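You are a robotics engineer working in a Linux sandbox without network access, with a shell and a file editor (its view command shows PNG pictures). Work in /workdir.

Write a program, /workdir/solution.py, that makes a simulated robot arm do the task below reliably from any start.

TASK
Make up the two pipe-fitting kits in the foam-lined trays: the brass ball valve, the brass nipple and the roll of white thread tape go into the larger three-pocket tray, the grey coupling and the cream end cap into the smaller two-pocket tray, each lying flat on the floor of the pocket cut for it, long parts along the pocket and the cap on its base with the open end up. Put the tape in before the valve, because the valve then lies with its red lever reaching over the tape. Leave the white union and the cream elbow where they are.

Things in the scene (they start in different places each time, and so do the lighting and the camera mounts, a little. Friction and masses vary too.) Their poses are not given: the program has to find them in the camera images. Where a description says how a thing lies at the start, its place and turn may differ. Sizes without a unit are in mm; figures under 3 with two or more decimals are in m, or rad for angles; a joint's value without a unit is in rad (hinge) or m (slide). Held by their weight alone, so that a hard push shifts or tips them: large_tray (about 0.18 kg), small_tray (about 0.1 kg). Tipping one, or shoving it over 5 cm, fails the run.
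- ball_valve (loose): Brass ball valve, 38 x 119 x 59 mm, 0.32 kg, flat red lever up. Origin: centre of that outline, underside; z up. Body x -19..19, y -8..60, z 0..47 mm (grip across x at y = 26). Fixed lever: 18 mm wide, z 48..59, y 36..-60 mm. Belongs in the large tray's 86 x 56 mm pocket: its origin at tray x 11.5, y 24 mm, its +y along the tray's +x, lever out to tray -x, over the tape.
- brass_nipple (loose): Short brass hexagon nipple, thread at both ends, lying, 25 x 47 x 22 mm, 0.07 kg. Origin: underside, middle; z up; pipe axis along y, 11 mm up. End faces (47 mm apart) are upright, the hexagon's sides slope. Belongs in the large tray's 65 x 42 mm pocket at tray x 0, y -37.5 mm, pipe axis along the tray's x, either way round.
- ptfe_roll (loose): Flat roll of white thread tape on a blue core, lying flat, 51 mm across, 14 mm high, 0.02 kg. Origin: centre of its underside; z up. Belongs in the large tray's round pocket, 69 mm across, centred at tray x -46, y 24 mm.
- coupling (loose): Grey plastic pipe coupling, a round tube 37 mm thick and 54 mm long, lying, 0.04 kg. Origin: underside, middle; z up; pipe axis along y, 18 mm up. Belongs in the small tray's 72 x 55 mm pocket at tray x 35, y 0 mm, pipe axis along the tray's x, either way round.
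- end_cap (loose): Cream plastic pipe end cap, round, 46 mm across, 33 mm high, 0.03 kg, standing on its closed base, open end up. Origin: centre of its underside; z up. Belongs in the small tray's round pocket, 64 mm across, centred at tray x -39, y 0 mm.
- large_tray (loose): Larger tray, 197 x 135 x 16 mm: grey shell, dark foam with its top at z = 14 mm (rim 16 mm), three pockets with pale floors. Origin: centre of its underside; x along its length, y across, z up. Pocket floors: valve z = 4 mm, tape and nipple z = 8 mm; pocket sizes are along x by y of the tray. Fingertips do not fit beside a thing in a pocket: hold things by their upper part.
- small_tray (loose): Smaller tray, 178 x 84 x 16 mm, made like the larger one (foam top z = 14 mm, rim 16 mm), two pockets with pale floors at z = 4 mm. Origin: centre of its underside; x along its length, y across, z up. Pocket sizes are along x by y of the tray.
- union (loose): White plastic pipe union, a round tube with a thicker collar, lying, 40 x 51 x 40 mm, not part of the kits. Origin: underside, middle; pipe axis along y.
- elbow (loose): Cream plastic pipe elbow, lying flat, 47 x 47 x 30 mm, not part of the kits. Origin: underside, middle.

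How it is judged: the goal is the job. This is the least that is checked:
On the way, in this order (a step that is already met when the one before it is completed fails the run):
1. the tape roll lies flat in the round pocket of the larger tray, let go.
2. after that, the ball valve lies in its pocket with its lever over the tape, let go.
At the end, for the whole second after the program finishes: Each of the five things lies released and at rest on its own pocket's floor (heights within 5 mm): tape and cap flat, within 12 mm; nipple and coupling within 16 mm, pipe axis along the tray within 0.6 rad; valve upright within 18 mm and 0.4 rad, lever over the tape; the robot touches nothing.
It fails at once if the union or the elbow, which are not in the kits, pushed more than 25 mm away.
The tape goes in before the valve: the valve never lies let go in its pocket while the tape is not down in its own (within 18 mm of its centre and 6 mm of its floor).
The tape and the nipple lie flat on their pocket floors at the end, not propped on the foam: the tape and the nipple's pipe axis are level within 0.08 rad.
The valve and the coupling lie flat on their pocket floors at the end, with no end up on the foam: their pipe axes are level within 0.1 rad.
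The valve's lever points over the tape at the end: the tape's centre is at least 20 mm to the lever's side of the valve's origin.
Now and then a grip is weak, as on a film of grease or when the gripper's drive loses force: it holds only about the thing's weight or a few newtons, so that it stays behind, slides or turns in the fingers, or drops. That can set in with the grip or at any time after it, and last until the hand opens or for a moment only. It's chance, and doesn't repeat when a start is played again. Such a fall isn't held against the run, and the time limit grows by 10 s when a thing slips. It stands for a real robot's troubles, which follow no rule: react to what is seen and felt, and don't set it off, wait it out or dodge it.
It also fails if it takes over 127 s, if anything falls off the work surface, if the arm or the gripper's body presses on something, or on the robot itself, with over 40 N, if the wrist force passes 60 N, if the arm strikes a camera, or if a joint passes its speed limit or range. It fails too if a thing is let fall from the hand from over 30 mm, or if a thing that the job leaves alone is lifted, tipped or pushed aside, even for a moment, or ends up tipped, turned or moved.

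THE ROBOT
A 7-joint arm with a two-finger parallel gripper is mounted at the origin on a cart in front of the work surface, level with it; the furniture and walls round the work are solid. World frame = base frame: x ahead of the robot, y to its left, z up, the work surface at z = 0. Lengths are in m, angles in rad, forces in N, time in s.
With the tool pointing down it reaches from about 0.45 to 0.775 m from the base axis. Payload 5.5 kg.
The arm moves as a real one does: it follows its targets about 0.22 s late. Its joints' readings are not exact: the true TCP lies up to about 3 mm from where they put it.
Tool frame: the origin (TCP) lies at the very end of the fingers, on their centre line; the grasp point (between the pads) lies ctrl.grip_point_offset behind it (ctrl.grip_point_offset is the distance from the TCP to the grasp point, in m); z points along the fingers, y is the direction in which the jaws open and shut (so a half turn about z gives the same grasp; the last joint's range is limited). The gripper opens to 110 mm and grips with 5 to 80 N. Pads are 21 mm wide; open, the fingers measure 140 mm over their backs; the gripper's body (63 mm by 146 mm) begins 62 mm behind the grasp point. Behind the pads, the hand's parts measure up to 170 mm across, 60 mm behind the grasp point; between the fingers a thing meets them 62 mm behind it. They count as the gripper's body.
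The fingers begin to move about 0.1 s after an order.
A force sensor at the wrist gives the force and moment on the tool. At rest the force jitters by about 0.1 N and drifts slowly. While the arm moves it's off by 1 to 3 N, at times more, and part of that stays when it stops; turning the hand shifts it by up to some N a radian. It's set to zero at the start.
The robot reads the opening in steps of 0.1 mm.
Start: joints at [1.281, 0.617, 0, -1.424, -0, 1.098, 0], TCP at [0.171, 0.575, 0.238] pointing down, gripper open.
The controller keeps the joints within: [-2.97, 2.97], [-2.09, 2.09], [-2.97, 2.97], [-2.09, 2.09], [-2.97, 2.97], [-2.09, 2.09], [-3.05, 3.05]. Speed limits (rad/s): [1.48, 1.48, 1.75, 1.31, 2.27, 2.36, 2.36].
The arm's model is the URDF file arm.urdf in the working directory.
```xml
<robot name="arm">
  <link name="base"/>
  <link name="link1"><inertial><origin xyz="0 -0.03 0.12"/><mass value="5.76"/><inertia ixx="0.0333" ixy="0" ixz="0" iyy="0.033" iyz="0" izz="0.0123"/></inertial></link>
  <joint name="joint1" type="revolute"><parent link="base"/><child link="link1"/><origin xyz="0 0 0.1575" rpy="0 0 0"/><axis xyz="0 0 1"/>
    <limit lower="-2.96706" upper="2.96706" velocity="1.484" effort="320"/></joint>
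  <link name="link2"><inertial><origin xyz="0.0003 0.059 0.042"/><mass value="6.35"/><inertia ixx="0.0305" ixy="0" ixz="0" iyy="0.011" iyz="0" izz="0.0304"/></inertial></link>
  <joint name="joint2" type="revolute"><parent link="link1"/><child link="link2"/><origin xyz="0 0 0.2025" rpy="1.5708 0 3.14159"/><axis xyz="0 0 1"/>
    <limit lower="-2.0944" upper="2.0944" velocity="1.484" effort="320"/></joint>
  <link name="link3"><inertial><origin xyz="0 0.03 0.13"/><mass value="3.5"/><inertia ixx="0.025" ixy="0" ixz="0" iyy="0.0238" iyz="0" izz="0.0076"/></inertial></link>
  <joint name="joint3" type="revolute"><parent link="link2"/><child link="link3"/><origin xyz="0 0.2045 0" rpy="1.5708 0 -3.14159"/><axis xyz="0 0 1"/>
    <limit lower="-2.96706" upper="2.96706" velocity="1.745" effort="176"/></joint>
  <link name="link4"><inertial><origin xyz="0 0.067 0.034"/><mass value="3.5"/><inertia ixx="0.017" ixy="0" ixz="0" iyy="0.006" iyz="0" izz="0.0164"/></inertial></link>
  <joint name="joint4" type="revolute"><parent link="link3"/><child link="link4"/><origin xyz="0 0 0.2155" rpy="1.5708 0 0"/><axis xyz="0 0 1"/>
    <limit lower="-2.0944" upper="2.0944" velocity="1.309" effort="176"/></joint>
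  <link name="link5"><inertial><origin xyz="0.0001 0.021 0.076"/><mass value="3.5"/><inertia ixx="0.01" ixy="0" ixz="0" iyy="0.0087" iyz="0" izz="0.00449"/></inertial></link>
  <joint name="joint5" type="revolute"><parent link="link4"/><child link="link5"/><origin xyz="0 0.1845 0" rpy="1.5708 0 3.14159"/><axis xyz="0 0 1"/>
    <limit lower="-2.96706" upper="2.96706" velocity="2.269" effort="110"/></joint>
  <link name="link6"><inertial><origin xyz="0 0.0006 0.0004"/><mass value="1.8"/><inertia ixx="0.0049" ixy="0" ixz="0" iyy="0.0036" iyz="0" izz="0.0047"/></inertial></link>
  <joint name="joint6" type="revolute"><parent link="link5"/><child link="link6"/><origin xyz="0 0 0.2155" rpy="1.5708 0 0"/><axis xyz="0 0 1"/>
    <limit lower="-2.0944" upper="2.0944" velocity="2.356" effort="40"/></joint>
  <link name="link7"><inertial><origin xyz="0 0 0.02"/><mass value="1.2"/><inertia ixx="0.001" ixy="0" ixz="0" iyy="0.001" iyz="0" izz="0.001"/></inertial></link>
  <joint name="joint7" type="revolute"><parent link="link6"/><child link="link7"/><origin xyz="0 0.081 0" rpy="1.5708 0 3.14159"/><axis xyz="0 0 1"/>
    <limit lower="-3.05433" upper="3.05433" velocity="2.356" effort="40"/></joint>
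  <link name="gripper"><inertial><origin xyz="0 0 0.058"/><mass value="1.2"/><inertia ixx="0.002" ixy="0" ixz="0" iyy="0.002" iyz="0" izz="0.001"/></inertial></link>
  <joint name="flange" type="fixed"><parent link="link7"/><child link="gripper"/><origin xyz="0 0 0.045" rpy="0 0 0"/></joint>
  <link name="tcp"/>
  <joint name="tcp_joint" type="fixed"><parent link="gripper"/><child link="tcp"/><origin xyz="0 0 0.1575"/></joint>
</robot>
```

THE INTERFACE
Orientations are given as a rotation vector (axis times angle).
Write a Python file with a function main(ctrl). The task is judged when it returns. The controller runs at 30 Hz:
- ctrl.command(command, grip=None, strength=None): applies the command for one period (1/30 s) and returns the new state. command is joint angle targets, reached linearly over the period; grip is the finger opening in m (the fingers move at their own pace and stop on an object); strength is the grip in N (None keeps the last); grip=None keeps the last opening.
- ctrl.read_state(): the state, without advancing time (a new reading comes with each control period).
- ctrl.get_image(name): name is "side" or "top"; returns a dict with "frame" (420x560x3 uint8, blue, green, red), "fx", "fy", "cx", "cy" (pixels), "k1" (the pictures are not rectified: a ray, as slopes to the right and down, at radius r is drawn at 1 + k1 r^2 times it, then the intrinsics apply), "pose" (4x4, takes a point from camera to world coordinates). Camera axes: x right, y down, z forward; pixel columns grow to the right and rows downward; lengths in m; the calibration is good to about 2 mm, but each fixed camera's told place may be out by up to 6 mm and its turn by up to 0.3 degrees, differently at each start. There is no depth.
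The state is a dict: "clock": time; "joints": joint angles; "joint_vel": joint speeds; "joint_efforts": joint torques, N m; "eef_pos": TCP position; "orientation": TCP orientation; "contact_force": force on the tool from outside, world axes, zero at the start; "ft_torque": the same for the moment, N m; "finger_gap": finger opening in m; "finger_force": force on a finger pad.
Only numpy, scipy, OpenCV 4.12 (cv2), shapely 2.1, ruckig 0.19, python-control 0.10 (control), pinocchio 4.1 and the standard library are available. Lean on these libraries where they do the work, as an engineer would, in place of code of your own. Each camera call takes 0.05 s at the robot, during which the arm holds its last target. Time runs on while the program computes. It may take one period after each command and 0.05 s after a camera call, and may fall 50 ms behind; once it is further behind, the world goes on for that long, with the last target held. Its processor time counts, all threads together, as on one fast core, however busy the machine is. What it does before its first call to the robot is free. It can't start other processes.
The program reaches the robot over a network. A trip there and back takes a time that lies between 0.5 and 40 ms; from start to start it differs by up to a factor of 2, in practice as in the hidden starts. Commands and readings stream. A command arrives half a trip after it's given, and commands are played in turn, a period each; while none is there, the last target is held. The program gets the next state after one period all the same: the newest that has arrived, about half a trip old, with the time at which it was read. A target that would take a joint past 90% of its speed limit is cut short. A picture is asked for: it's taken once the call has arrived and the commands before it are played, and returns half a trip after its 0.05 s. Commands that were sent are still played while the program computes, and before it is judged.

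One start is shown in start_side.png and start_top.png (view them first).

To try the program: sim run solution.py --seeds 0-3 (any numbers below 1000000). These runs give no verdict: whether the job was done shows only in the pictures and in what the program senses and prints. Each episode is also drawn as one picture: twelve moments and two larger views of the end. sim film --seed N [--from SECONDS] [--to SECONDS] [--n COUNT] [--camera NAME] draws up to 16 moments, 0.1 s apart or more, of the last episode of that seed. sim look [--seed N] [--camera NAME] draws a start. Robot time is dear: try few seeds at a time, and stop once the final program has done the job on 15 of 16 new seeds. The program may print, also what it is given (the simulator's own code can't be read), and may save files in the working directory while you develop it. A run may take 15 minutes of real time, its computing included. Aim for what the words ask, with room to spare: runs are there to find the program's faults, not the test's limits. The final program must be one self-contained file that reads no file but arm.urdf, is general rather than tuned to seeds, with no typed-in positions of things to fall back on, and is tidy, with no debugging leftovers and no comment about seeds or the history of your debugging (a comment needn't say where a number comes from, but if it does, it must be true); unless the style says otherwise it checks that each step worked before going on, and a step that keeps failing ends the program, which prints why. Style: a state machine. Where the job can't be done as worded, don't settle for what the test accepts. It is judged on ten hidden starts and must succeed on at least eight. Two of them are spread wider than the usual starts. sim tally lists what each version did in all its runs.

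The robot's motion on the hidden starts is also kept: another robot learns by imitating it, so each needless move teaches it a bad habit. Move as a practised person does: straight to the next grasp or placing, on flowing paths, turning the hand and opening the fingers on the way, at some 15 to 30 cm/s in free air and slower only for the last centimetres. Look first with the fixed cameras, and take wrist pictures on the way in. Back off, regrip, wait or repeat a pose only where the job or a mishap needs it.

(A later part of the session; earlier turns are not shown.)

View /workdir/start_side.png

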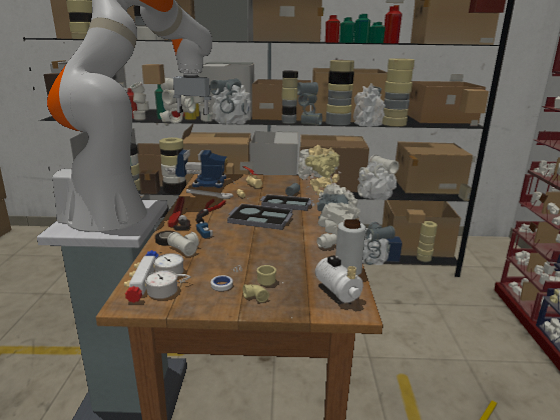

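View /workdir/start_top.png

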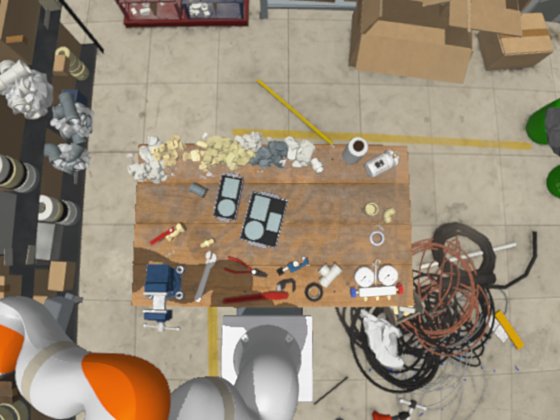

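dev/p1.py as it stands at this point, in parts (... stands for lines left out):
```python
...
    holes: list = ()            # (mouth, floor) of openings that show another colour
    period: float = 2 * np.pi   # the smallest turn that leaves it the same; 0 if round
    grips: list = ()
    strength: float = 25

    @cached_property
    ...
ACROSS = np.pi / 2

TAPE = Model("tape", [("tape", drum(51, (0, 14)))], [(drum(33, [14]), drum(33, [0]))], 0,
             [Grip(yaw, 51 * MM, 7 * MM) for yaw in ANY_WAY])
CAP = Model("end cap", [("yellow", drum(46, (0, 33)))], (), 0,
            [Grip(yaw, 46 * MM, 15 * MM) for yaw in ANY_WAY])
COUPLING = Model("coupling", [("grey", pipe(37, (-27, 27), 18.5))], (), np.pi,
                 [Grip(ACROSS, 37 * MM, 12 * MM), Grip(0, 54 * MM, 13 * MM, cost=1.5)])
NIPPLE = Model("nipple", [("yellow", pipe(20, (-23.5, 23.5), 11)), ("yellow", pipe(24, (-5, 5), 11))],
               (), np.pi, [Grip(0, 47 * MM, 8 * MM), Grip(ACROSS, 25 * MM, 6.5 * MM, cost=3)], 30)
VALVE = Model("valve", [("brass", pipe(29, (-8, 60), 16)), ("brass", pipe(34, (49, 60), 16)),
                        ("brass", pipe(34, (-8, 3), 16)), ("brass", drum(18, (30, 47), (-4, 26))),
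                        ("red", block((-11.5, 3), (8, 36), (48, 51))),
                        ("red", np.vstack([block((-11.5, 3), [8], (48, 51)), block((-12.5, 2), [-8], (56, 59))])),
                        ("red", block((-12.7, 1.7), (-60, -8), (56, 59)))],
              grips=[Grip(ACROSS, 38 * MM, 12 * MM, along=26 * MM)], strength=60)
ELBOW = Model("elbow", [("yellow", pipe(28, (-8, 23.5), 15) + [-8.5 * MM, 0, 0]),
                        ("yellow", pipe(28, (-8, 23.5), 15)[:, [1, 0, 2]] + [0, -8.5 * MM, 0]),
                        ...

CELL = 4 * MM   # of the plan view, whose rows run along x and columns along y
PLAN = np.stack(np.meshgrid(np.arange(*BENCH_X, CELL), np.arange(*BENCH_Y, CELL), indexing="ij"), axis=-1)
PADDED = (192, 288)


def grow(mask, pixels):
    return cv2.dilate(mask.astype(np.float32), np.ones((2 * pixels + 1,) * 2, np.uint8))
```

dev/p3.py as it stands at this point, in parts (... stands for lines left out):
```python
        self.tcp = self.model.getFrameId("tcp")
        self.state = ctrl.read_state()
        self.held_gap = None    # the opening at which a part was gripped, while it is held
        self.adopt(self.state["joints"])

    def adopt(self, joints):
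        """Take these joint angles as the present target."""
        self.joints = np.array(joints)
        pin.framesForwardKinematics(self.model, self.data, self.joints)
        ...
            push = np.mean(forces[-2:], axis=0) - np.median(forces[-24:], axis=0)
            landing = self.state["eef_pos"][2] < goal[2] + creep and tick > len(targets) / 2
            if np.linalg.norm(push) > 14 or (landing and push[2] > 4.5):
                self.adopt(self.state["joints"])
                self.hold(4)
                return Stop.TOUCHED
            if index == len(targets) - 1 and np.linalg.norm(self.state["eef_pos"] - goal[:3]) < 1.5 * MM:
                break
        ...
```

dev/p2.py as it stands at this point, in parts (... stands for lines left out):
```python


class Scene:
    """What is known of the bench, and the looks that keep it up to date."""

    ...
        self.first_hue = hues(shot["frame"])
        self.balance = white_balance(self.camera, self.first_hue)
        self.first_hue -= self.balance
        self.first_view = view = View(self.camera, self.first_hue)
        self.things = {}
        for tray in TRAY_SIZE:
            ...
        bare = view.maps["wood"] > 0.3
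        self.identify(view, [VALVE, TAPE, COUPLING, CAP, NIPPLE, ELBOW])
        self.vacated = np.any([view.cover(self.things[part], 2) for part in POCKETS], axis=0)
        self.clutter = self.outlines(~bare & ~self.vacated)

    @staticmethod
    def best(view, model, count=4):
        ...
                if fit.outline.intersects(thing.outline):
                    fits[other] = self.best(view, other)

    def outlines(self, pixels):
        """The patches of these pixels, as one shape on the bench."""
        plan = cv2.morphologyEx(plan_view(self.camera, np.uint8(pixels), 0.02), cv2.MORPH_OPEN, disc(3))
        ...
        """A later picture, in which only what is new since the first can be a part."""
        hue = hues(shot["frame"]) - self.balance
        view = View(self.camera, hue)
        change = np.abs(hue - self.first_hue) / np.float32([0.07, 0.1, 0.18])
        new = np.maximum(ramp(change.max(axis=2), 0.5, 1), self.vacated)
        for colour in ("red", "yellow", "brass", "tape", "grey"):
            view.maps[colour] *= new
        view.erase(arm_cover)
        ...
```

```bash
cd /workdir; cat > dev/pm.py <<'E'
class Failure(Exception): pass
def main(ctrl):
    np.set_printoptions(precision=4,suppress=True,linewidth=200)
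    arm=Arm(ctrl)
    log=[];cmd=ctrl.command
    class C:
        def command(s,*a,**k):
            st=cmd(*a,**k);log.append(st);return st
    arm.ctrl=C()
    for nm,p,zs in (('vise',(.30,.38,.06,0),.19),('table',(.45,.1,-.006,0),.03),('heap',(.73,.02,.02,0),.12),('can',(.70,-.29,.06,0),.17)):
        print(arm.move(np.array([*p[:2],zs,0]),lambda P:P[:,0]*0+.19,opening=0.02),arm.state['clock'])
        r=arm.move(np.array(p),lambda P:P[:,0]*0,creep=.2,creep_speed=.04)
        print(nm,r,arm.state['eef_pos'],arm.state['clock'])
        if r is Stop.TOUCHED:
            for s in log[-9:]: print('   ',s['eef_pos'],s['contact_force'])
E
cat dev/p1.py dev/p3.py dev/pm.py > dev/probe2.py; sim run dev/probe2.py --seeds 4
```

```text
seed 4: stopped at 3.93 s: the force at the wrist passed 60 N (3.93 s)
  peaks (forces smoothed over 0.04 s; joint_speed as a share of its limit): {'wrist_N': 69.54, 'joint_speed': 0.46}
  printed:
    Stop.ARRIVED 1.5667
seed 4 drawn, picture: /workdir/pics/film_11_4.png
1 run
```

```bash
cd /workdir; python3 - <<'E'
s=open('dev/pm.py').read()
s=s.replace("(('vise',(.30,.38,.06,0),.19),('table',(.45,.1,-.006,0),.03),('heap',(.73,.02,.02,0),.12),('can',(.70,-.29,.06,0),.17))","(('table',(.45,.25,-.006,0),.01),('heap',(.73,.02,.02,0),.09),('can',(.715,-.30,.09,0),.15))").replace("creep_speed=.04","creep_speed=.012").replace("log[-9:]","log[-12:]")
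open('dev/pm.py','w').write(s)
E
cat dev/p1.py dev/p3.py dev/pm.py > dev/probe2.py; sim run dev/probe2.py --seeds 4
```

```text
seed 4: ran (13.67 s)
  peaks (forces smoothed over 0.04 s; joint_speed as a share of its limit): {'wrist_N': 57.69, 'joint_speed': 0.64}
  printed:
    Stop.ARRIVED 3.2
    table Stop.TOUCHED [ 0.45    0.25   -0.0013] 4.7667
        [0.45   0.25   0.0016] [0.238  0.3305 0.1614]
        [0.45   0.25   0.0012] [0.5666 0.2528 0.1462]
        [0.45   0.25   0.0008] [ 0.241   0.6319 -0.0437]
        [0.45   0.25   0.0004] [ 0.5161  0.4851 -0.1639]
        [ 0.45  0.25 -0.  ] [ 0.5382  0.5282 -0.2854]
        [ 0.45    0.25   -0.0004] [ 0.2519  0.9285 -0.0703]
        [ 0.45    0.25   -0.0008] [ 0.2574  0.6614 -0.1146]
        [ 0.45    0.25   -0.0012] [-4.5477 -1.5899 27.654 ]
        [ 0.45    0.25   -0.0013] [-8.9275 -3.7934 48.3379]
        [ 0.45    0.25   -0.0013] [-12.9292  -6.1508  65.3487]
        [ 0.45    0.25   -0.0013] [-12.2783  -5.6061  58.7614]
        [ 0.45    0.25   -0.0013] [-10.4469  -4.7692  47.9864]
    Stop.TOUCHED 5.1
    heap Stop.ARRIVED [0.7292 0.0206 0.0199] 7.2
    Stop.ARRIVED 10.2667
    can Stop.TOUCHED [ 0.7153 -0.3001  0.1297] 12.3667
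        [ 0.715 -0.3    0.132] [0.6356 0.1591 0.1757]
        [ 0.715  -0.3     0.1316] [0.5938 0.1914 0.0827]
        [ 0.715  -0.3     0.1312] [ 0.511   0.5995 -0.0255]
        [ 0.715  -0.3     0.1308] [0.5915 0.2141 0.0817]
        [ 0.715  -0.3     0.1304] [0.8525 0.6283 2.7557]
        [ 0.7151 -0.3     0.1301] [-0.7264  1.5859  9.422 ]
        [ 0.7152 -0.3     0.13  ] [-2.7015  2.6218 14.2808]
        [ 0.7152 -0.3001  0.1299] [-4.8597  3.6034 19.4949]
        [ 0.7152 -0.3001  0.1297] [-6.937  4.566 25.05 ]
        [ 0.7153 -0.3001  0.1296] [-8.8153  5.0691 29.5995]
        [ 0.7153 -0.3001  0.1296] [-8.4148  5.0491 26.9088]
        [ 0.7153 -0.3001  0.1297] [-7.4843  4.5642 22.9778]
seed 4 drawn, picture: /workdir/pics/film_12_4.png
1 run
```

```bash
cd /workdir; python3 - <<'E'
s=open('dev/p1.py').read()
s=s.replace("strength: float = 25","strength: float = 14    # N; low enough that a part slides before the wrist is overloaded").replace("cost=3)], 30)","cost=3)])").replace("strength=60","strength=22")
s=s.replace("51 * MM, 7 * MM","51 * MM, 7.5 * MM").replace("47 * MM, 8 * MM","47 * MM, 8.5 * MM").replace("25 * MM, 6.5 * MM","25 * MM, 7 * MM").replace("37 * MM, 12 * MM","37 * MM, 12.5 * MM").replace("38 * MM, 12 * MM","38 * MM, 12.5 * MM")
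s=s.replace('''def wrap(''','''class Failure(Exception):
    """The job cannot be finished; the text says why."""


def wrap(''')
s=s.replace('''PADDED = (192, 288)
''','''PADDED = (192, 288)
WORK_AREA = (np.abs(np.linalg.norm(PLAN, axis=-1) - 0.605) < 0.19) & (PLAN[..., 0] > 0.3) & (PLAN[..., 0] < 0.76)
''')
open('dev/p1.py','w').write(s)
s=open('dev/p3.py').read()
s=s.replace('''                self.adopt(self.state["joints"])
                self.hold(4)
''','''                self.adopt(self.state["joints"])
                self.adopt(self.solve(self.pose + [0, 0, MM, 0], self.joints))
                self.hold(4)
''')
open('dev/p3.py','w').write(s)
s=open('dev/p2.py').read()
s=s.replace('''        self.clutter = self.outlines(~bare & ~self.vacated)
''','''        self.clutter = self.patches(~bare & ~self.vacated)
''').replace("self.first_view = view =","view =")
a=s.index("    def outlines(");b=s.index("    def seat(")
s=s[:a]+'''    def patches(self, pixels):
        """Outline and assumed height of each patch of these pixels."""
        plan = cv2.morphologyEx(plan_view(self.camera, np.uint8(pixels), 0.02), cv2.MORPH_OPEN, disc(3))
        contours, _ = cv2.findContours(plan, cv2.RETR_EXTERNAL, cv2.CHAIN_APPROX_SIMPLE)
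        outlines = [shapely.Polygon(PLAN[c[:, 0, 1], c[:, 0, 0]]).buffer(CELL / 2, quad_segs=1).simplify(2 * MM)
                    for c in contours if cv2.contourArea(c) > 20]
        return [(outline, BULKY_HEIGHT if outline.buffer(-28 * MM).area > 0 else LOOSE_HEIGHT) for outline in outlines]

    def obstacles(self, but=()):
        """Outline and height of everything on the bench."""
        return [(thing.outline, thing.top) for model, thing in self.things.items() if model not in but] + self.clutter

'''+s[b:]
s=s.replace('''class Scene:''','''LOOSE_HEIGHT, BULKY_HEIGHT = 0.045, 0.135    # assumed for small and for large unknown things


class Scene:''')
s=s.replace('''        change = np.abs(hue - self.first_hue) / np.float32([0.07, 0.1, 0.18])
        new = np.maximum(ramp(change.max(axis=2), 0.5, 1), self.vacated)
''','''        redder, yellower, lighter = cv2.split(hue - self.first_hue)
        shade = cv2.medianBlur(np.uint8(np.clip(128 + 64 * lighter, 0, 255)), 31) / np.float32(64) - 2
        change = np.max([abs(redder) / 0.07, abs(yellower) / 0.1, abs(lighter - shade) / 0.18], axis=0)
        new = np.maximum(ramp(change, 0.5, 1), self.vacated)
''')
a=s.index("    def rest(")
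s=s[:a]+'''    def confirm(self, view, part):
        """Whether a part that was put down is seen lying in its pocket."""
        self.things[part] = self.refit(view, part)
        return self.things[part].match > 0.3 and self.seated(part)

    def find_again(self, view, part):
        """Search the whole bench for a part; the best fit, or None."""
        search = View(self.camera, view.hue)
        search.maps, search.hidden = {colour: image.copy() for colour, image in view.maps.items()}, view.hidden.copy()
        for other in POCKETS.keys() - {part}:
            cover = view.cover(self.things[other], 0)
            search.erase(cover)
            search.hidden[cover] = 1
        fits = search.search(part, WORK_AREA)
        if not fits:
            return None
        thing = fits[0]
        if any(self.things[tray].outline.contains(thing.outline.centroid) for tray in TRAY_SIZE):
            thing = search.fit(replace(thing, position=thing.position + [0, 0, 8 * MM]))
        return thing
'''
open('dev/p2.py','w').write(s)
E
cat > dev/p4.py <<'E'


# ---------------------------------------------------------------- planning

HAND_SIZE, HAND_ABOVE_TIPS = (63 * MM, 170 * MM), 72 * MM
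TIPS_OVER_TRAY = RIM_TOP + 2.5 * MM     # the fingertips go no lower than this over a tray
RELEASE_HEIGHT = 2 * MM                 # of a part over its pocket's floor
RELEASE_GAP = 8 * MM                    # by which the jaws open to let go


@dataclass(frozen=True)
class Transfer:
    """How one part is to be moved."""
    part: Model
    width: float
    opening: float
    pick: np.ndarray
    place: np.ndarray
    cost: float


def rectangle(width, y0, y1):
    return np.array([[-width / 2, y0], [width / 2, y0], [width / 2, y1], [-width / 2, y1]])


def at_poses(corners, poses):
    """An outline given in the hand's frame, as polygons at these hand poses."""
    poses = np.atleast_2d(poses)
    points = (corners @ [1, 1j]) * np.exp(1j * poses[:, 3:]) + (poses[:, :2] @ [1, 1j])[:, None]
    return shapely.polygons(np.stack([points.real, points.imag], axis=-1))


def finger_span(opening):
    return rectangle(FINGER_WIDTH, -opening / 2 - FINGER_THICKNESS, opening / 2 + FINGER_THICKNESS)


HAND = rectangle(HAND_SIZE[0], -HAND_SIZE[1] / 2, HAND_SIZE[1] / 2)


def safe_height(obstacles, opening, load=None, below=0.0):
    """A function that gives the lowest safe fingertip height at each of some hand poses."""
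    outlines, tops = np.array([o for o, _ in obstacles])[:, None], np.array([t for _, t in obstacles])[:, None]
    bodies = [(finger_span(opening), 0), (HAND, -HAND_ABOVE_TIPS)] + ([] if load is None else [(load, below)])

    def heights(poses):
        needs = [np.where(shapely.dwithin(outlines, at_poses(corners, poses), 12 * MM), tops, RIM_TOP) + depth
                 for corners, depth in bodies]
        return np.max(needs, axis=(0, 1)) + 10 * MM
    return heights


def crowding(obstacles, pose, opening):
    """A cost that grows as the fingers or the hand's body come near something."""
    outlines, tops = np.array([o for o, _ in obstacles]), np.array([t for _, t in obstacles])
    cost = 0
    for corners, height, margin in ((finger_span(opening), 0, 3 * MM), (HAND, HAND_ABOVE_TIPS, 6 * MM)):
        shape = at_poses(corners, pose)[0]
        near = (tops > pose[2] + height - 2 * MM) & shapely.dwithin(outlines, shape, 6 * margin)
        risk = np.exp(-shapely.distance(outlines[near], shape) / margin)
        risk += 4 * shapely.area(shapely.intersection(outlines[near], shape)) / shape.area
        cost += risk @ np.where(tops[near] == BULKY_HEIGHT, 8, 30)
    return cost


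def wrist_yaws(position, yaw, period):
    """The hand's turns that equal `yaw` up to `period` and that the last joint can reach."""
    yaws = yaw + period * np.arange(-24, 25)
    return yaws[np.abs(np.arctan2(position[1], position[0]) - yaws) < WRIST_RANGE]


def plan_transfer(scene, part, hand):
    """The least crowded and least roundabout way to move a part from where it lies to its pocket."""
    thing, seat = scene.things[part], scene.seat(part)
    obstacles = scene.obstacles(but=[part])
    trays = shapely.union_all([scene.things[tray].outline for tray in TRAY_SIZE])
    unsure = (2.5 + 8 * ramp(thing.match, 0.65, 0.4)) * MM

    @cache
    def seat_crowding(grip, height, yaw):
        return crowding(obstacles, np.r_[seat.to_world([0, grip.along, 0])[:2], height, yaw], grip.width + RELEASE_GAP)

    plans = []
    for grip in part.grips:
        options = []
        for margin in np.array([5, 8, 12, 22]) * MM:
            pick, opening = np.r_[thing.to_world([0, grip.along, grip.height]), thing.yaw + grip.yaw], grip.width + 2 * margin
            if at_poses(finger_span(opening), pick)[0].dwithin(trays, 2.5 * MM):
                pick[2] = max(pick[2], TIPS_OVER_TRAY)
            raised = pick[2] - thing.position[2] - grip.height
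            cost = (grip.cost + crowding(obstacles, pick, opening) + 30 * np.exp(-margin / unsure) + 40 * margin
                    + 500 * raised + 100 * (pick[2] > thing.top - 3 * MM))
            options.append((cost, opening, pick))
        cost, opening, pick = min(options, key=lambda option: option[0])
        place = seat.to_world([0, grip.along, pick[2] - thing.position[2] + RELEASE_HEIGHT])
        place[2] = max(place[2], TIPS_OVER_TRAY)
        for pick_yaw in wrist_yaws(pick, pick[3], np.pi):
            turn = seat.yaw - thing.yaw if part.period else 0
            for place_yaw in wrist_yaws(place, pick_yaw + turn, part.period or np.pi / 6):
                total = (cost + seat_crowding(grip, round(place[2], 3), round(place_yaw % np.pi, 2))
                         + 0.5 * abs(pick_yaw - hand[3]) + 0.7 * abs(place_yaw - pick_yaw))
                plans.append(Transfer(part, grip.width, opening, np.r_[pick[:3], pick_yaw], np.r_[place, place_yaw], total))
    return min(plans, key=lambda plan: plan.cost)


# ---------------------------------------------------------------- the job

class State(Enum):
    SURVEY = auto()
    CHOOSE = auto()
    REACH = auto()
    GRASP = auto()
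    CARRY = auto()
    RELEASE = auto()
    RECOVER = auto()
    INSPECT = auto()
    DONE = auto()


class Status(Enum):
    WAITING = auto()    # its place is known, and it is not in its pocket
    PUT_DOWN = auto()   # let go in its pocket, but not yet seen there
    SEATED = auto()
    ASTRAY = auto()     # has to be looked for


class Job:
    MAX_TRIES = 5       # to move any one part
    MAX_LOOKS = 3       # in a row for a part that is astray

    def __init__(self, ctrl):
        self.ctrl, self.arm = ctrl, Arm(ctrl)
        self.scene = self.transfer = None
        self.status = dict.fromkeys(POCKETS, Status.WAITING)
        self.tries = dict.fromkeys(POCKETS, 0)
        self.looks = 0

    def run(self):
        state = State.SURVEY
        while state is not State.DONE:
            state = getattr(self, state.name.lower())()

    def parts(self, *statuses):
        return [part for part, status in self.status.items() if status in statuses]

    def report(self, text):
        print(f"{self.arm.state['clock']:5.1f} s: {text}")

    def mishap(self, text):
        self.report(f"the {self.transfer.part.name} {text}")
        self.status[self.transfer.part] = Status.ASTRAY

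    def check_pockets(self, parts):
        """Take a picture, and judge those of these parts that the arm does not hide."""
        cover = self.scene.arm_cover(self.arm.skeleton(self.arm.state["joints"]))
        parts = [part for part in parts if self.scene.in_sight(self.scene.things[part], cover)]
        if not parts:
            return
        view = self.scene.view(self.ctrl.get_image("top"), cover)
        for part in parts:
            self.status[part] = Status.SEATED if self.scene.confirm(view, part) else Status.ASTRAY
            if self.status[part] is Status.ASTRAY:
                self.report(f"the {part.name} is not seen lying in its pocket")

    def lookout(self, things):
        """The nearest hand pose from which the arm hides none of these things."""
        here = self.arm.pose
        bearing = np.arctan2(here[1], here[0])
        for swing in sorted(np.arange(-2.4, 2.41, 0.1), key=abs):
            if abs(bearing + swing) < 1.25:
                pose = self.aside(bearing + swing, 0.13)
                cover = self.scene.arm_cover(self.arm.skeleton(self.arm.solve(pose, self.arm.joints)))
                if all(self.scene.in_sight(thing, grow(cover, 2)) for thing in things):
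                    return pose
        return self.aside(np.copysign(1.25, bearing), 0.2)

    def aside(self, bearing, height):
        yaw = np.clip(self.arm.pose[3], bearing - WRIST_RANGE, bearing + WRIST_RANGE)
        return np.array([0.54 * np.cos(bearing), 0.54 * np.sin(bearing), height, yaw])

    # Each state does its step and returns the next state.

    def survey(self):
        self.scene = Scene(self.ctrl.get_image("top"))
        return State.CHOOSE

    def choose(self):
        """Pick the next part: near and free first, the valve last if it is not in the way."""
        ready = [part for part in self.parts(Status.WAITING) if part is not VALVE or self.status[TAPE] is Status.SEATED]
        if self.parts(Status.ASTRAY) or not ready:
            return State.INSPECT
        hand = self.arm.pose
        ready.sort(key=lambda part: np.linalg.norm(self.scene.things[part].position[:2] - hand[:2])
                   + 2 * (part is VALVE) - 0.3 * (part is TAPE))
        plans = []
        for part in ready:
            plans.append(plan_transfer(self.scene, part, hand))
            if plans[-1].cost < 10:
                break
        self.transfer = min(plans, key=lambda plan: plan.cost)
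        part = self.transfer.part
        self.tries[part] += 1
        if self.tries[part] > self.MAX_TRIES:
            raise Failure(f"the {part.name} is not in its pocket after {self.MAX_TRIES} tries")
        return State.REACH

    def reach(self):
        plan = self.transfer
        clearance = safe_height(self.scene.obstacles(), max(plan.opening, self.arm.gap))
        if self.arm.move(plan.pick, clearance, plan.opening, creep=10 * MM, creep_speed=0.06) is Stop.TOUCHED:
            self.mishap("could not be reached: the hand met something")
            return State.INSPECT
        return State.GRASP

    def grasp(self):
        """Shut the jaws, and meanwhile look at the pockets filled so far."""
        plan = self.transfer
        self.arm.hold(grip=0.0, strength=plan.part.strength)
        self.check_pockets(self.parts(Status.PUT_DOWN))
        self.arm.wait_for_grip()
        if abs(self.arm.gap - plan.width) > 7 * MM:
            self.mishap(f"is not in the jaws as expected (opening {self.arm.gap / MM:.0f} mm)")
            self.arm.let_go(plan.opening)
            return State.INSPECT
        self.arm.held_gap = self.arm.gap
        return State.CARRY

    def carry(self):
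        plan = self.transfer
        thing = self.scene.things[plan.part]
        load = (np.array(thing.outline.exterior.coords) - plan.pick[:2]) @ spin(plan.pick[3])[:2, :2]
        clearance = safe_height(self.scene.obstacles(but=[plan.part]), plan.width, load, plan.pick[2] - thing.position[2])
        stop = self.arm.move(plan.place, clearance, creep=12 * MM, creep_speed=0.04)
        if stop is Stop.ARRIVED or np.linalg.norm(self.arm.pose[:3] - plan.place[:3]) < 14 * MM:
            return State.RELEASE
        self.mishap("slipped in the jaws" if stop is Stop.SLIPPED else "met something on the way")
        return State.RECOVER

    def release(self):
        part = self.transfer.part
        self.arm.let_go(self.transfer.width + RELEASE_GAP)
        self.scene.things[part] = self.scene.seat(part)
        self.status[part] = Status.PUT_DOWN
        return State.CHOOSE

    def recover(self):
        """Set down whatever the jaws still hold."""
        plan, arm = self.transfer, self.arm
        arm.held_gap = None
        arm.wait_for_grip()
        if arm.gap > 2 * MM:
            arm.held_gap = arm.gap
            arm.move(np.r_[arm.pose[:2], TIPS_OVER_TRAY, arm.pose[3]], lambda poses: 0, creep=0.2, creep_speed=0.03)
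            arm.let_go(max(arm.gap, plan.width) + RELEASE_GAP)
        thing = self.scene.things[plan.part]
        self.scene.things[plan.part] = replace(thing, position=np.r_[arm.pose[:2], 0])
        return State.INSPECT

    def inspect(self):
        """Move the arm out of the camera's way, check the pockets and look for stray parts."""
        scene, astray = self.scene, self.parts(Status.ASTRAY)
        wanted = [scene.things[part] for part in self.parts(Status.PUT_DOWN, Status.ASTRAY)]
        wanted += [Thing(LARGE_TRAY, scene.things[part].position, 0) for part in astray]
        bearing = np.arctan2(self.arm.pose[1], self.arm.pose[0])
        pose = self.aside(np.copysign(1.25, bearing), 0.2) if self.looks else self.lookout(wanted)
        self.arm.move(pose, safe_height(scene.obstacles(), self.arm.gap))
        self.check_pockets(self.parts(Status.PUT_DOWN, Status.SEATED))
        cover = scene.arm_cover(self.arm.skeleton(self.arm.state["joints"]))
        for part in self.parts(Status.ASTRAY):
            thing = scene.find_again(scene.view(self.ctrl.get_image("top"), cover), part)
            if thing is not None and thing.match > 0.45:
                scene.things[part] = thing
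                self.status[part] = Status.SEATED if scene.seated(part) else Status.WAITING
        if self.parts(Status.ASTRAY, Status.PUT_DOWN):
            self.looks += 1
            if self.looks >= self.MAX_LOOKS:
                raise Failure(f"the {self.parts(Status.ASTRAY, Status.PUT_DOWN)[0].name} cannot be found")
            return State.INSPECT
        self.looks = 0
        return State.CHOOSE if self.parts(Status.WAITING) else State.DONE


def main(ctrl):
    for model in [*POCKETS, *TRAY_SIZE, ELBOW]:
        templates(model)
    job = Job(ctrl)
    try:
        job.run()
        job.report("both kits are made up")
    except Failure as failure:
        job.report(f"stopped: {failure}")
E
cat > dev/trace.py <<'E'


# ---- development tracing
import pickle, time as _time
np.set_printoptions(precision=3, suppress=True, linewidth=200)
_LOG = dict(states=[], shots=[], ev=[])
class _Ctrl:
    def __init__(s, c): s.c = c; s.grip_point_offset = c.grip_point_offset
    def read_state(s): return s.c.read_state()
    def command(s, *a, **k):
        st = s.c.command(*a, **k); _LOG['states'].append(st); return st
    def get_image(s, n):
        im = s.c.get_image(n); _LOG['shots'].append((n, _LOG['states'][-1] if _LOG['states'] else None, im)); return im
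_confirm, _find, _move, _main, _reach, _carry = Scene.confirm, Scene.find_again, Arm.move, main, Job.reach, Job.carry
def confirm(s, view, part):
    r = _confirm(s, view, part); t, q = s.things[part], s.seat(part)
    print('   check', part.name, r, 'm%.2f' % t.match, ((t.position - q.position) @ spin(q.yaw) * 1e3).round(1)[:2], 'turn %.2f' % wrap(t.yaw - q.yaw, part.period or 1e-9)); return r
def find(s, *a):
    t = _find(s, *a); print('   found', t and (t.model.name, t.position, round(t.yaw, 2), round(t.match, 2))); return t
def move(s, goal, *a, **k):
    r = _move(s, goal, *a, **k)
    if r is not Stop.ARRIVED: print('   move', r, s.state['clock'], s.pose, 'goal', goal, 'gap', s.gap)
    return r
def carry(s):
    p = s.transfer; print('%5.1f' % s.arm.state['clock'], p.part.name, 'm%.2f' % s.scene.things[p.part].match, p.pick, p.place, 'open %.0f gap %.1f cost %.1f' % (p.opening * 1e3, s.arm.gap * 1e3, p.cost)); return _carry(s)
Scene.confirm, Scene.find_again, Arm.move, Job.carry = confirm, find, move, carry
def main(ctrl):
    try: _main(_Ctrl(ctrl))
    finally:
        k = int(_LOG['shots'][0][2]['pose'][0, 3] * 1e6) % 100000
        print('log', k); pickle.dump(_LOG, open('/workdir/logs/%d.pkl' % k, 'wb'))
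E
mkdir -p logs; cat dev/p1.py dev/p2.py dev/p3.py dev/p4.py > solution.py; cat solution.py dev/trace.py > dev/run.py; sim run dev/run.py --seeds 0-1
```

```text
seed 0: ran (37.58 s, 0.76 s of it while the program computed)
  peaks (forces smoothed over 0.04 s; joint_speed as a share of its limit): {'wrist_N': 5.07, 'joint_speed': 0.71}
  printed:
      3.9 coupling m0.82 [0.572 0.386 0.013 0.733] [ 0.512 -0.155  0.019  1.685] open 78 gap 54.3 cost 5.2
       check coupling True m0.80 [1.2 2.8] turn 0.07
      9.9 tape m0.70 [ 0.462 -0.427  0.007  1.833] [0.544 0.101 0.018 1.833] open 75 gap 49.5 cost 0.8
       check tape True m0.61 [-4.1 -0.2] turn 0.00
     16.0 nipple m0.81 [ 0.485 -0.267  0.009  1.379] [0.575 0.03  0.019 1.33 ] open 71 gap 46.9 cost 1.2
       check nipple True m0.76 [-1.5  1. ] turn 0.01
     21.1 end cap m0.87 [ 0.598 -0.301  0.015 -0.262] [ 0.439 -0.164  0.021 -0.262] open 70 gap 45.1 cost 1.5
       move Stop.SLIPPED 21.9667 [ 0.564 -0.272  0.081 -0.262] goal [ 0.439 -0.164  0.021 -0.262] gap 0.00044
     22.0 s: the end cap slipped in the jaws
       check tape True m0.60 [-4.4 -0.1] turn 0.00
       check nipple True m0.75 [-1.5  1.1] turn -0.00
       check coupling True m0.80 [0.5 1. ] turn -0.02
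       found ('end cap', array([ 0.598, -0.3  ,  0.   ]), np.float64(0.0), 0.88)
     25.9 end cap m0.88 [ 0.598 -0.3    0.015 -0.262] [ 0.439 -0.164  0.021 -0.262] open 70 gap 45.2 cost 0.7
       check end cap True m0.87 [-0.7 -2.6] turn 0.00
     31.7 valve m0.78 [0.496 0.328 0.013 0.165] [ 0.626  0.081  0.019 -0.24 ] open 62 gap 36.7 cost 9.9
       check tape True m0.53 [-5.2 -0.4] turn 0.00
       check nipple True m0.76 [-1.6  0.9] turn -0.01
       check valve True m0.72 [-1.2 -0.9] turn -0.01
     36.2 s: both kits are made up
    log 90884
seed 1: ran (36.82 s, 1.12 s of it while the program computed)
  peaks (forces smoothed over 0.04 s; joint_speed as a share of its limit): {'wrist_N': 5.79, 'joint_speed': 0.61}
  printed:
      3.9 nipple m0.81 [0.463 0.367 0.009 1.361] [ 0.52  -0.042  0.019  1.793] open 71 gap 46.9 cost 1.1
       check nipple True m0.67 [1.2 2. ] turn -0.02
      8.9 tape m0.70 [ 0.523 -0.261  0.007  1.833] [0.461 0.008 0.018 1.833] open 75 gap 49.4 cost 0.7
       move Stop.SLIPPED 9.7167 [ 0.518 -0.239  0.061  1.833] goal [0.461 0.008 0.018 1.833] gap 0.00044
      9.7 s: the tape slipped in the jaws
       check nipple True m0.67 [1.4 1.9] turn -0.01
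       found ('tape', array([ 0.527, -0.26 ,  0.   ]), np.float64(0.0), 0.7)
     13.9 tape m0.70 [ 0.527 -0.26   0.007  1.833] [0.461 0.008 0.018 1.833] open 75 gap 49.4 cost 0.7
       check tape True m0.62 [-2.4  2.5] turn 0.00
     18.8 end cap m0.88 [0.525 0.295 0.015 1.833] [0.529 0.157 0.021 1.833] open 70 gap 45.2 cost 0.7
       check end cap True m0.86 [-0.8  4.3] turn 0.00
     24.1 coupling m0.81 [ 0.472 -0.339  0.013  1.072] [ 0.603  0.153  0.019 -0.053] open 61 gap 36.2 cost 2.0
       check coupling True m0.58 [-3.6 -6.3] turn -0.06
     30.8 valve m0.77 [0.506 0.434 0.013 2.906] [0.543 0.026 0.019 0.222] open 62 gap 36.9 cost 4.3
       check end cap True m0.87 [-0.6  3.5] turn 0.00
       check coupling True m0.57 [-4.3 -6.4] turn -0.01
       check valve True m0.67 [-1.1 -0.3] turn -0.00
     35.5 s: both kits are made up
    log 90660
seed 0 drawn, picture: /workdir/pics/film_14_0.png
seed 1 drawn, picture: /workdir/pics/film_14_1.png
2 run
```

View /workdir/pics/film_14_1.png

```bash
cd /workdir; cat > dev/lg.py <<'E'
import sys,pickle,numpy as np
np.set_printoptions(precision=1,suppress=True,linewidth=200)
L=pickle.load(open('logs/%s.pkl'%sys.argv[1],'rb'));S=L['states'];a,b=map(float,sys.argv[2:4]);st=int(sys.argv[4]) if len(sys.argv)>4 else 1
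for p,s in list(zip(S,S[1:]))[::st]:
    if a<=s['clock']<=b: print('%.2f'%s['clock'],s['eef_pos']*1e3,'v%.0f'%(np.linalg.norm(s['eef_pos']-p['eef_pos'])*3e4),s['contact_force'],'gap %.1f ff %.1f'%(s['finger_gap']*1e3,s['finger_force']))
E
python3 dev/lg.py 90660 0 7.2 3;  python3 dev/lg.py 90660 8.4 9.7; python3 dev/lg.py 90884 21 22; sim tally
```

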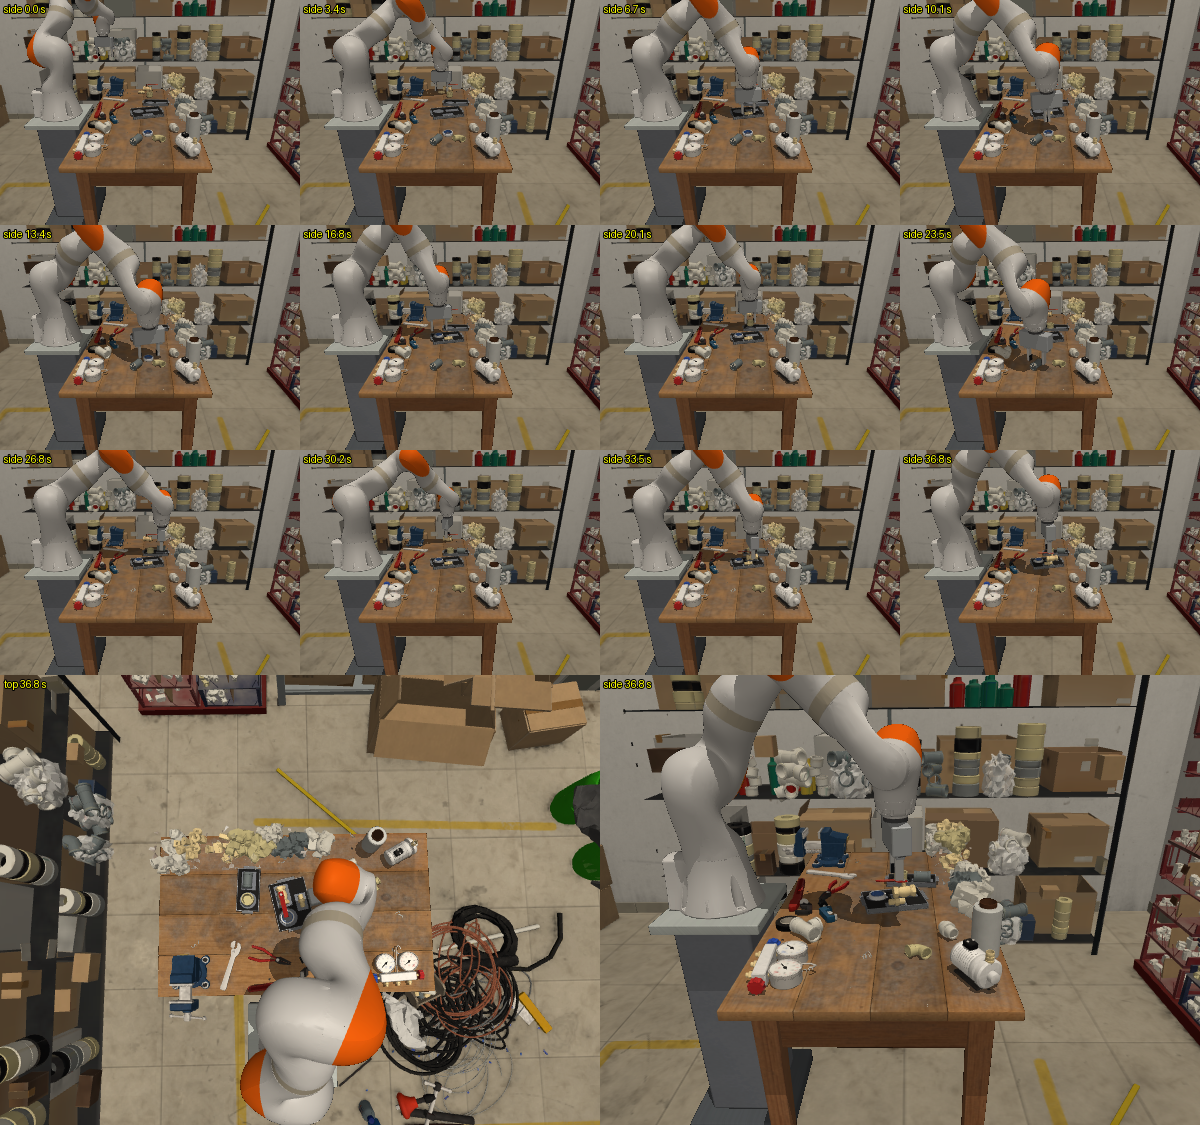

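```text
1.19 [171.5 575.  237.5] v1 [-0.2 -0.2 -0.1] gap 110.6 ff 0.0
1.29 [171.5 575.  237.5] v2 [-0.1  0.3  0.3] gap 110.6 ff 0.0
1.39 [172.3 574.4 237.5] v17 [-0.4  0.6  0.3] gap 110.6 ff 0.0
1.49 [176.1 571.6 237.5] v66 [-1.3  1.2  0.4] gap 98.9 ff 0.0
1.59 [185.  565.4 237.5] v131 [-1.9  2.5 -0.9] gap 75.1 ff 0.0
1.69 [199.4 555.2 237.5] v199 [-1.5  0.8 -0.1] gap 71.5 ff 0.0
1.79 [218.7 541.5 237.5] v252 [-2.1  1.9  0.6] gap 71.1 ff 0.0
1.89 [240.6 526.  237.5] v274 [-0.6  0.2  1.3] gap 71.1 ff 0.0
1.99 [263.2 509.9 237.4] v278 [-0.3  0.5  0.4] gap 71.0 ff 0.0
2.09 [285.9 493.8 235.2] v281 [0.8 0.4 0.9] gap 71.0 ff 0.0
2.19 [308.7 477.6 227.6] v297 [1.6 2.1 0.8] gap 71.0 ff 0.0
2.29 [331.5 461.4 213.3] v323 [1.6 1.  2.1] gap 71.0 ff 0.0
2.39 [354.3 445.1 195. ] v338 [0.9 0.9 1.5] gap 71.0 ff 0.0
2.49 [377.1 428.8 175.5] v343 [ 0.7  1.1 -0.1] gap 71.0 ff 0.0
2.59 [399.7 412.6 155.6] v342 [0.4 1.5 0. ] gap 71.0 ff 0.0
2.69 [421.3 397.1 135.7] v324 [ 1.1 -1.   1.1] gap 71.0 ff 0.0
2.79 [439.3 384.1 115.7] v284 [ 1.1 -0.5  1.6] gap 71.0 ff 0.0
2.89 [452.1 374.8  95.7] v242 [0.8 0.  0.3] gap 71.0 ff 0.0
2.99 [459.4 369.4  75.7] v212 [ 0.4 -0.9 -0.3] gap 71.0 ff 0.0
3.09 [462.2 367.4  56. ] v195 [ 0.3 -0.  -2.1] gap 71.0 ff 0.0
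3.19 [462.8 366.8  38.9] v156 [ 0.7 -0.1 -2.4] gap 71.0 ff 0.0
3.29 [462.9 366.6  27.2] v97 [ 0.5  0.7 -1.4] gap 71.0 ff 0.0
3.39 [463.  366.6  19.4] v70 [ 0.3 -0.3 -0.1] gap 71.0 ff 0.0
3.49 [463.  366.6  13.4] v55 [ 0.3  0.  -1.4] gap 71.0 ff 0.0
3.59 [463.  366.5   9.8] v24 [ 0.3  0.5 -1.2] gap 71.0 ff 0.0
3.69 [463.  366.6   8.8] v6 [ 0.1  0.2 -0.5] gap 71.0 ff 0.0
3.79 [463.  366.6   8.6] v1 [ 0.2  0.6 -0.4] gap 59.4 ff 0.0
3.89 [463.  366.6   8.6] v0 [-0.2  0.3  1.1] gap 46.9 ff 14.0
3.99 [463.  366.6   8.6] v0 [-0.3  0.3  1.5] gap 46.9 ff 14.0
4.09 [463.  366.6   8.6] v1 [ 0.1  0.7 -1. ] gap 46.9 ff 14.0
4.19 [462.9 366.5   9.9] v25 [-0.1 -0.  -2.3] gap 46.9 ff 14.0
4.29 [462.9 366.3  16.5] v89 [ 0.3  0.8 -2.1] gap 46.9 ff 14.0
4.39 [463.2 364.6  29.3] v147 [-0.1  1.2  0. ] gap 46.9 ff 12.7
4.49 [464.2 358.1  44.4] v171 [-0.   2.7  0.7] gap 46.9 ff 12.6
4.59 [466.2 345.2  56.2] v182 [-0.1  1.3  1.8] gap 46.9 ff 12.6
4.69 [469.1 325.5  61.6] v223 [ 1.2  0.3 -0.6] gap 46.9 ff 12.6
4.79 [472.6 300.6  63. ] v264 [-0.5  0.4  0. ] gap 46.9 ff 12.6
4.89 [476.3 273.5  63.3] v276 [ 0.4  0.  -1.2] gap 46.9 ff 12.6
4.99 [480.2 246.   63.4] v279 [-0.4 -0.1  0.4] gap 46.9 ff 12.6
5.09 [484.  218.3  63.5] v280 [-0.3  0.7 -0.1] gap 46.9 ff 12.6
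5.19 [487.9 190.6  63.5] v280 [ 0.5 -0.   0.6] gap 46.9 ff 12.6
5.29 [491.7 162.9  63.5] v280 [-0.6 -0.8 -0.9] gap 46.9 ff 12.6
5.39 [495.5 135.2  63.5] v280 [-0.9 -0.1 -2. ] gap 46.9 ff 12.6
5.49 [499.4 107.5  63.5] v280 [ 0.5  0.4 -0.7] gap 46.9 ff 12.6
5.59 [503.2  79.8  63.5] v280 [ 0.5  1.5 -1.2] gap 46.9 ff 12.6
5.69 [507.   52.   63.5] v280 [-0.2  0.  -1.5] gap 46.9 ff 12.6
5.79 [510.9  24.7  62.3] v274 [ 0.4  0.5 -0.3] gap 46.9 ff 12.6
5.89 [514.3  -0.3  57.3] v247 [ 0.1 -0.9 -0.6] gap 46.9 ff 12.6
5.99 [516.9 -19.9  48.5] v200 [-0.7 -2.2 -0.3] gap 46.9 ff 12.6
6.09 [518.5 -32.9  39.5] v137 [ 0.6 -0.7 -1.4] gap 46.9 ff 12.6
6.19 [519.2 -39.4  33.2] v71 [ 0.2  0.  -1.1] gap 46.9 ff 12.6
6.29 [519.5 -41.4  28.6] v45 [ 0.3  0.1 -0.9] gap 46.9 ff 12.6
6.39 [519.6 -41.9  24.5] v41 [-0.2  0.6 -0.4] gap 46.9 ff 12.6
6.49 [519.6 -42.1  20.8] v32 [ 0.7 -0.1 -1.5] gap 46.9 ff 12.6
6.59 [519.6 -42.1  19.1] v11 [ 0.5  0.5 -1. ] gap 46.9 ff 12.6
6.69 [519.6 -42.1  18.6] v2 [0.5 0.5 0.4] gap 49.5 ff 0.0
6.79 [519.6 -42.1  18.6] v1 [0.5 0.5 0.1] gap 54.3 ff 0.0
6.89 [519.6 -42.1  18.5] v0 [0.4 0.5 0.2] gap 54.9 ff 0.0
6.99 [519.6 -42.1  19.1] v12 [ 0.7  0.5 -0.7] gap 55.0 ff 0.0
7.09 [519.5 -42.1  23.4] v61 [-0.   0.7 -1.5] gap 55.0 ff 0.0
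7.19 [519.6 -43.1  32.6] v106 [-0.1  1.6 -0.8] gap 55.0 ff 0.0
8.43 [ 522.9 -259.9   20. ] v71 [ 0.2 -0.1 -0.2] gap 75.0 ff 0.0
8.46 [ 522.9 -260.2   17.8] v66 [ 0.2  0.2 -0.3] gap 75.0 ff 0.0
8.49 [ 522.9 -260.3   15.7] v63 [ 0.6  0.3 -0.4] gap 75.0 ff 0.0
8.53 [ 522.9 -260.5   13.7] v59 [-0.   0.4 -0.7] gap 75.0 ff 0.0
8.56 [ 522.9 -260.5   12. ] v53 [-0.   0.5 -0.7] gap 75.0 ff 0.0
8.59 [ 522.9 -260.6   10.5] v44 [ 0.   0.7 -0.9] gap 75.0 ff 0.0
8.62 [ 522.9 -260.6    9.4] v33 [ 0.3  0.9 -0.7] gap 75.0 ff 0.0
8.66 [ 522.9 -260.6    8.7] v22 [-0.2  0.4 -0.7] gap 75.0 ff 0.0
8.69 [ 522.9 -260.6    8.2] v14 [ 0.   0.2 -0.6] gap 75.0 ff 0.0
8.78 [ 522.9 -260.7    7.7] v16 [ 0.2  0.5 -0.1] gap 73.4 ff 0.0
8.82 [ 522.9 -260.7    7.7] v2 [0.1 0.3 0.1] gap 65.9 ff 0.0
8.85 [ 522.9 -260.7    7.6] v2 [0.2 0.5 0.2] gap 55.1 ff 0.0
8.88 [ 522.9 -260.7    7.6] v1 [-0.4  0.5  1.1] gap 49.4 ff 14.0
8.92 [ 522.9 -260.7    7.6] v0 [-0.4  0.6  1.6] gap 49.4 ff 14.0
8.95 [ 522.9 -260.7    7.6] v0 [-0.3  0.6  1.8] gap 49.4 ff 14.0
8.98 [ 522.9 -260.7    7.6] v0 [-0.4  0.7  2. ] gap 49.4 ff 14.0
9.02 [ 522.9 -260.7    7.6] v0 [-0.4  0.7  2.1] gap 49.4 ff 14.0
9.05 [ 522.9 -260.7    7.6] v0 [-0.4  0.7  2.2] gap 49.4 ff 14.0
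9.08 [ 522.9 -260.7    7.5] v0 [ 0.1  0.3 -0.1] gap 49.6 ff 5.9
9.12 [ 522.9 -260.7    7.6] v1 [ 0.   0.3 -0.1] gap 49.9 ff 1.8
9.15 [ 522.9 -260.7    7.7] v4 [ 0.3  0.3 -0.1] gap 50.1 ff 0.8
9.18 [ 522.9 -260.7    8.1] v12 [ 0.4  0.4 -0.7] gap 50.1 ff 0.6
9.22 [ 522.9 -260.7    8.9] v25 [ 0.4  0.5 -0.8] gap 50.1 ff 0.6
9.25 [ 522.8 -260.6   10.4] v43 [ 0.6  0.6 -1.4] gap 50.1 ff 0.6
9.28 [ 522.8 -260.6   12.5] v65 [ 0.5  0.6 -1.5] gap 46.8 ff 0.0
9.32 [ 522.8 -260.4   15.5] v89 [ 0.4  0.2 -1.8] gap 29.6 ff 0.0
9.35 [ 522.6 -260.2   19.1] v110 [-0.3 -0.8 -1.3] gap 14.7 ff 0.0
9.38 [ 522.5 -259.7   23.4] v129 [-0.7 -0.7 -1. ] gap 7.3 ff 0.0
9.42 [ 522.4 -258.8   28.1] v142 [ 0.1 -0.3 -0.8] gap 3.6 ff 0.0
9.45 [ 522.1 -257.4   32.8] v148 [0.  0.2 0. ] gap 1.8 ff 0.0
9.48 [ 521.8 -255.7   37.4] v148 [ 0.3 -0.1  0.2] gap 0.9 ff 0.0
9.52 [ 521.4 -253.7   41.7] v142 [-0.2  0.2  0.9] gap 0.4 ff 0.0
9.55 [ 520.9 -251.5   45.5] v133 [0.7 0.9 1.5] gap 0.4 ff 0.0
9.58 [ 520.4 -249.3   48.8] v120 [-0.2  1.6  2.2] gap 0.4 ff 0.0
9.62 [ 519.9 -247.3   51.6] v105 [-0.4  0.9  1.6] gap 0.4 ff 0.0
9.65 [ 519.5 -245.4   53.8] v87 [0.4 0.5 1.2] gap 0.4 ff 0.0
9.68 [ 519.1 -243.9   55.6] v70 [0.6 0.7 1.1] gap 0.4 ff 0.0
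21.00 [ 598.1 -300.8   15.1] v1 [-0.1 -0.5 -0. ] gap 50.1 ff 0.0
21.03 [ 598.1 -300.8   15.1] v1 [-0.4 -0.3  1.5] gap 45.1 ff 14.0
21.07 [ 598.1 -300.8   15.1] v0 [-0.3 -0.3  1.4] gap 45.1 ff 14.0
21.10 [ 598.1 -300.8   15.1] v0 [-0.4 -0.2  1.8] gap 45.1 ff 14.0
21.13 [ 598.1 -300.8   15.1] v0 [-0.4 -0.2  1.7] gap 45.1 ff 14.0
21.17 [ 598.1 -300.8   15.1] v0 [-0.4 -0.2  1.9] gap 45.1 ff 14.0
21.20 [ 598.1 -300.8   15.1] v0 [-0.4 -0.1  2. ] gap 45.1 ff 14.0
21.23 [ 598.1 -300.8   15.1] v1 [ 0.3 -0.4  0.2] gap 45.4 ff 5.9
21.27 [ 598.1 -300.8   15.1] v1 [ 0.2 -0.3 -0.2] gap 45.7 ff 1.8
21.30 [ 598.1 -300.7   15.2] v4 [-0.1  0.  -0.8] gap 45.7 ff 1.1
21.33 [ 598.  -300.7   15.6] v12 [ 0.3 -0.3 -0.8] gap 45.7 ff 1.0
21.37 [ 598.  -300.7   16.4] v24 [ 0.  -0.3 -0.9] gap 45.7 ff 1.0
21.40 [ 598.  -300.7   17.8] v43 [ 0.5  0.2 -2. ] gap 45.7 ff 0.9
21.43 [ 597.9 -300.6   20. ] v66 [ 0.1  0.  -2.2] gap 45.7 ff 0.9
21.47 [ 597.8 -300.5   23.1] v91 [ 0.4 -1.3 -2.1] gap 45.7 ff 0.9
21.50 [ 597.5 -300.3   26.9] v115 [ 0.8 -0.7 -2.5] gap 45.7 ff 0.9
21.53 [ 597.1 -300.    31.5] v138 [-0.3 -0.8 -1.2] gap 45.7 ff 0.8
21.57 [ 596.4 -299.4   36.6] v156 [ 1.2 -0.3 -1.4] gap 32.8 ff 0.0
21.60 [ 595.3 -298.4   42. ] v170 [ 1.4 -0.8 -0.4] gap 16.3 ff 0.0
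21.63 [ 593.7 -297.    47.6] v180 [ 1.5 -0.8 -0.3] gap 8.0 ff 0.0
21.67 [ 591.6 -295.2   53.2] v185 [ 1.2 -0.5 -0.1] gap 4.0 ff 0.0
21.70 [ 589.1 -293.    58.4] v184 [ 0.4 -1.5  1.1] gap 2.0 ff 0.0
21.73 [ 586.3 -290.6   63. ] v179 [ 1.  -0.1  1.5] gap 1.0 ff 0.0
21.77 [ 583.3 -288.    67. ] v169 [0.5 0.5 2.2] gap 0.4 ff 0.0
21.80 [ 580.3 -285.4   70.3] v156 [0.2 0.1 1.5] gap 0.4 ff 0.0
21.83 [ 577.4 -282.9   73. ] v141 [0.9 0.4 1.6] gap 0.4 ff 0.0
21.87 [ 574.7 -280.6   75.1] v123 [-0.3  0.3  2.1] gap 0.4 ff 0.0
21.90 [ 572.3 -278.6   76.7] v104 [-0.8  0.4  1.2] gap 0.4 ff 0.0
21.93 [ 570.4 -277.    77.9] v84 [-0.4  0.5  1.8] gap 0.4 ff 0.0
21.97 [ 568.9 -275.7   78.8] v66 [-1.1  0.7  0.4] gap 0.4 ff 0.0
22.00 [ 567.7 -274.7   79.5] v51 [-0.6  0.3  0.7] gap 0.4 ff 0.0
version 1, dev/grab.py: 1 runs, on seeds 0; peak wrist force 0 N, highest fall 0 mm, largest shift of a thing to be left alone 0 mm
version 2, dev/probe.py: 1 runs, on seeds 0; peak wrist force 1 N, highest fall 0 mm, largest shift of a thing to be left alone 0 mm
version 3, dev/grab.py: 8 runs, on seeds 1-8; peak wrist force 0 N, highest fall 0 mm, largest shift of a thing to be left alone 1 mm
version 4, dev/probe2.py: 1 runs, on seeds 4; peak wrist force 70 N, highest fall 0 mm, largest shift of a thing to be left alone 0 mm
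version 5, dev/probe2.py: 1 runs, on seeds 4; peak wrist force 58 N, highest fall 0 mm, largest shift of a thing to be left alone 0 mm
version 6, dev/run.py: 2 runs, on seeds 0-1; peak wrist force 6 N, highest fall 0 mm, largest shift of a thing to be left alone 0 mm
The program as it stands hasn't run.
```

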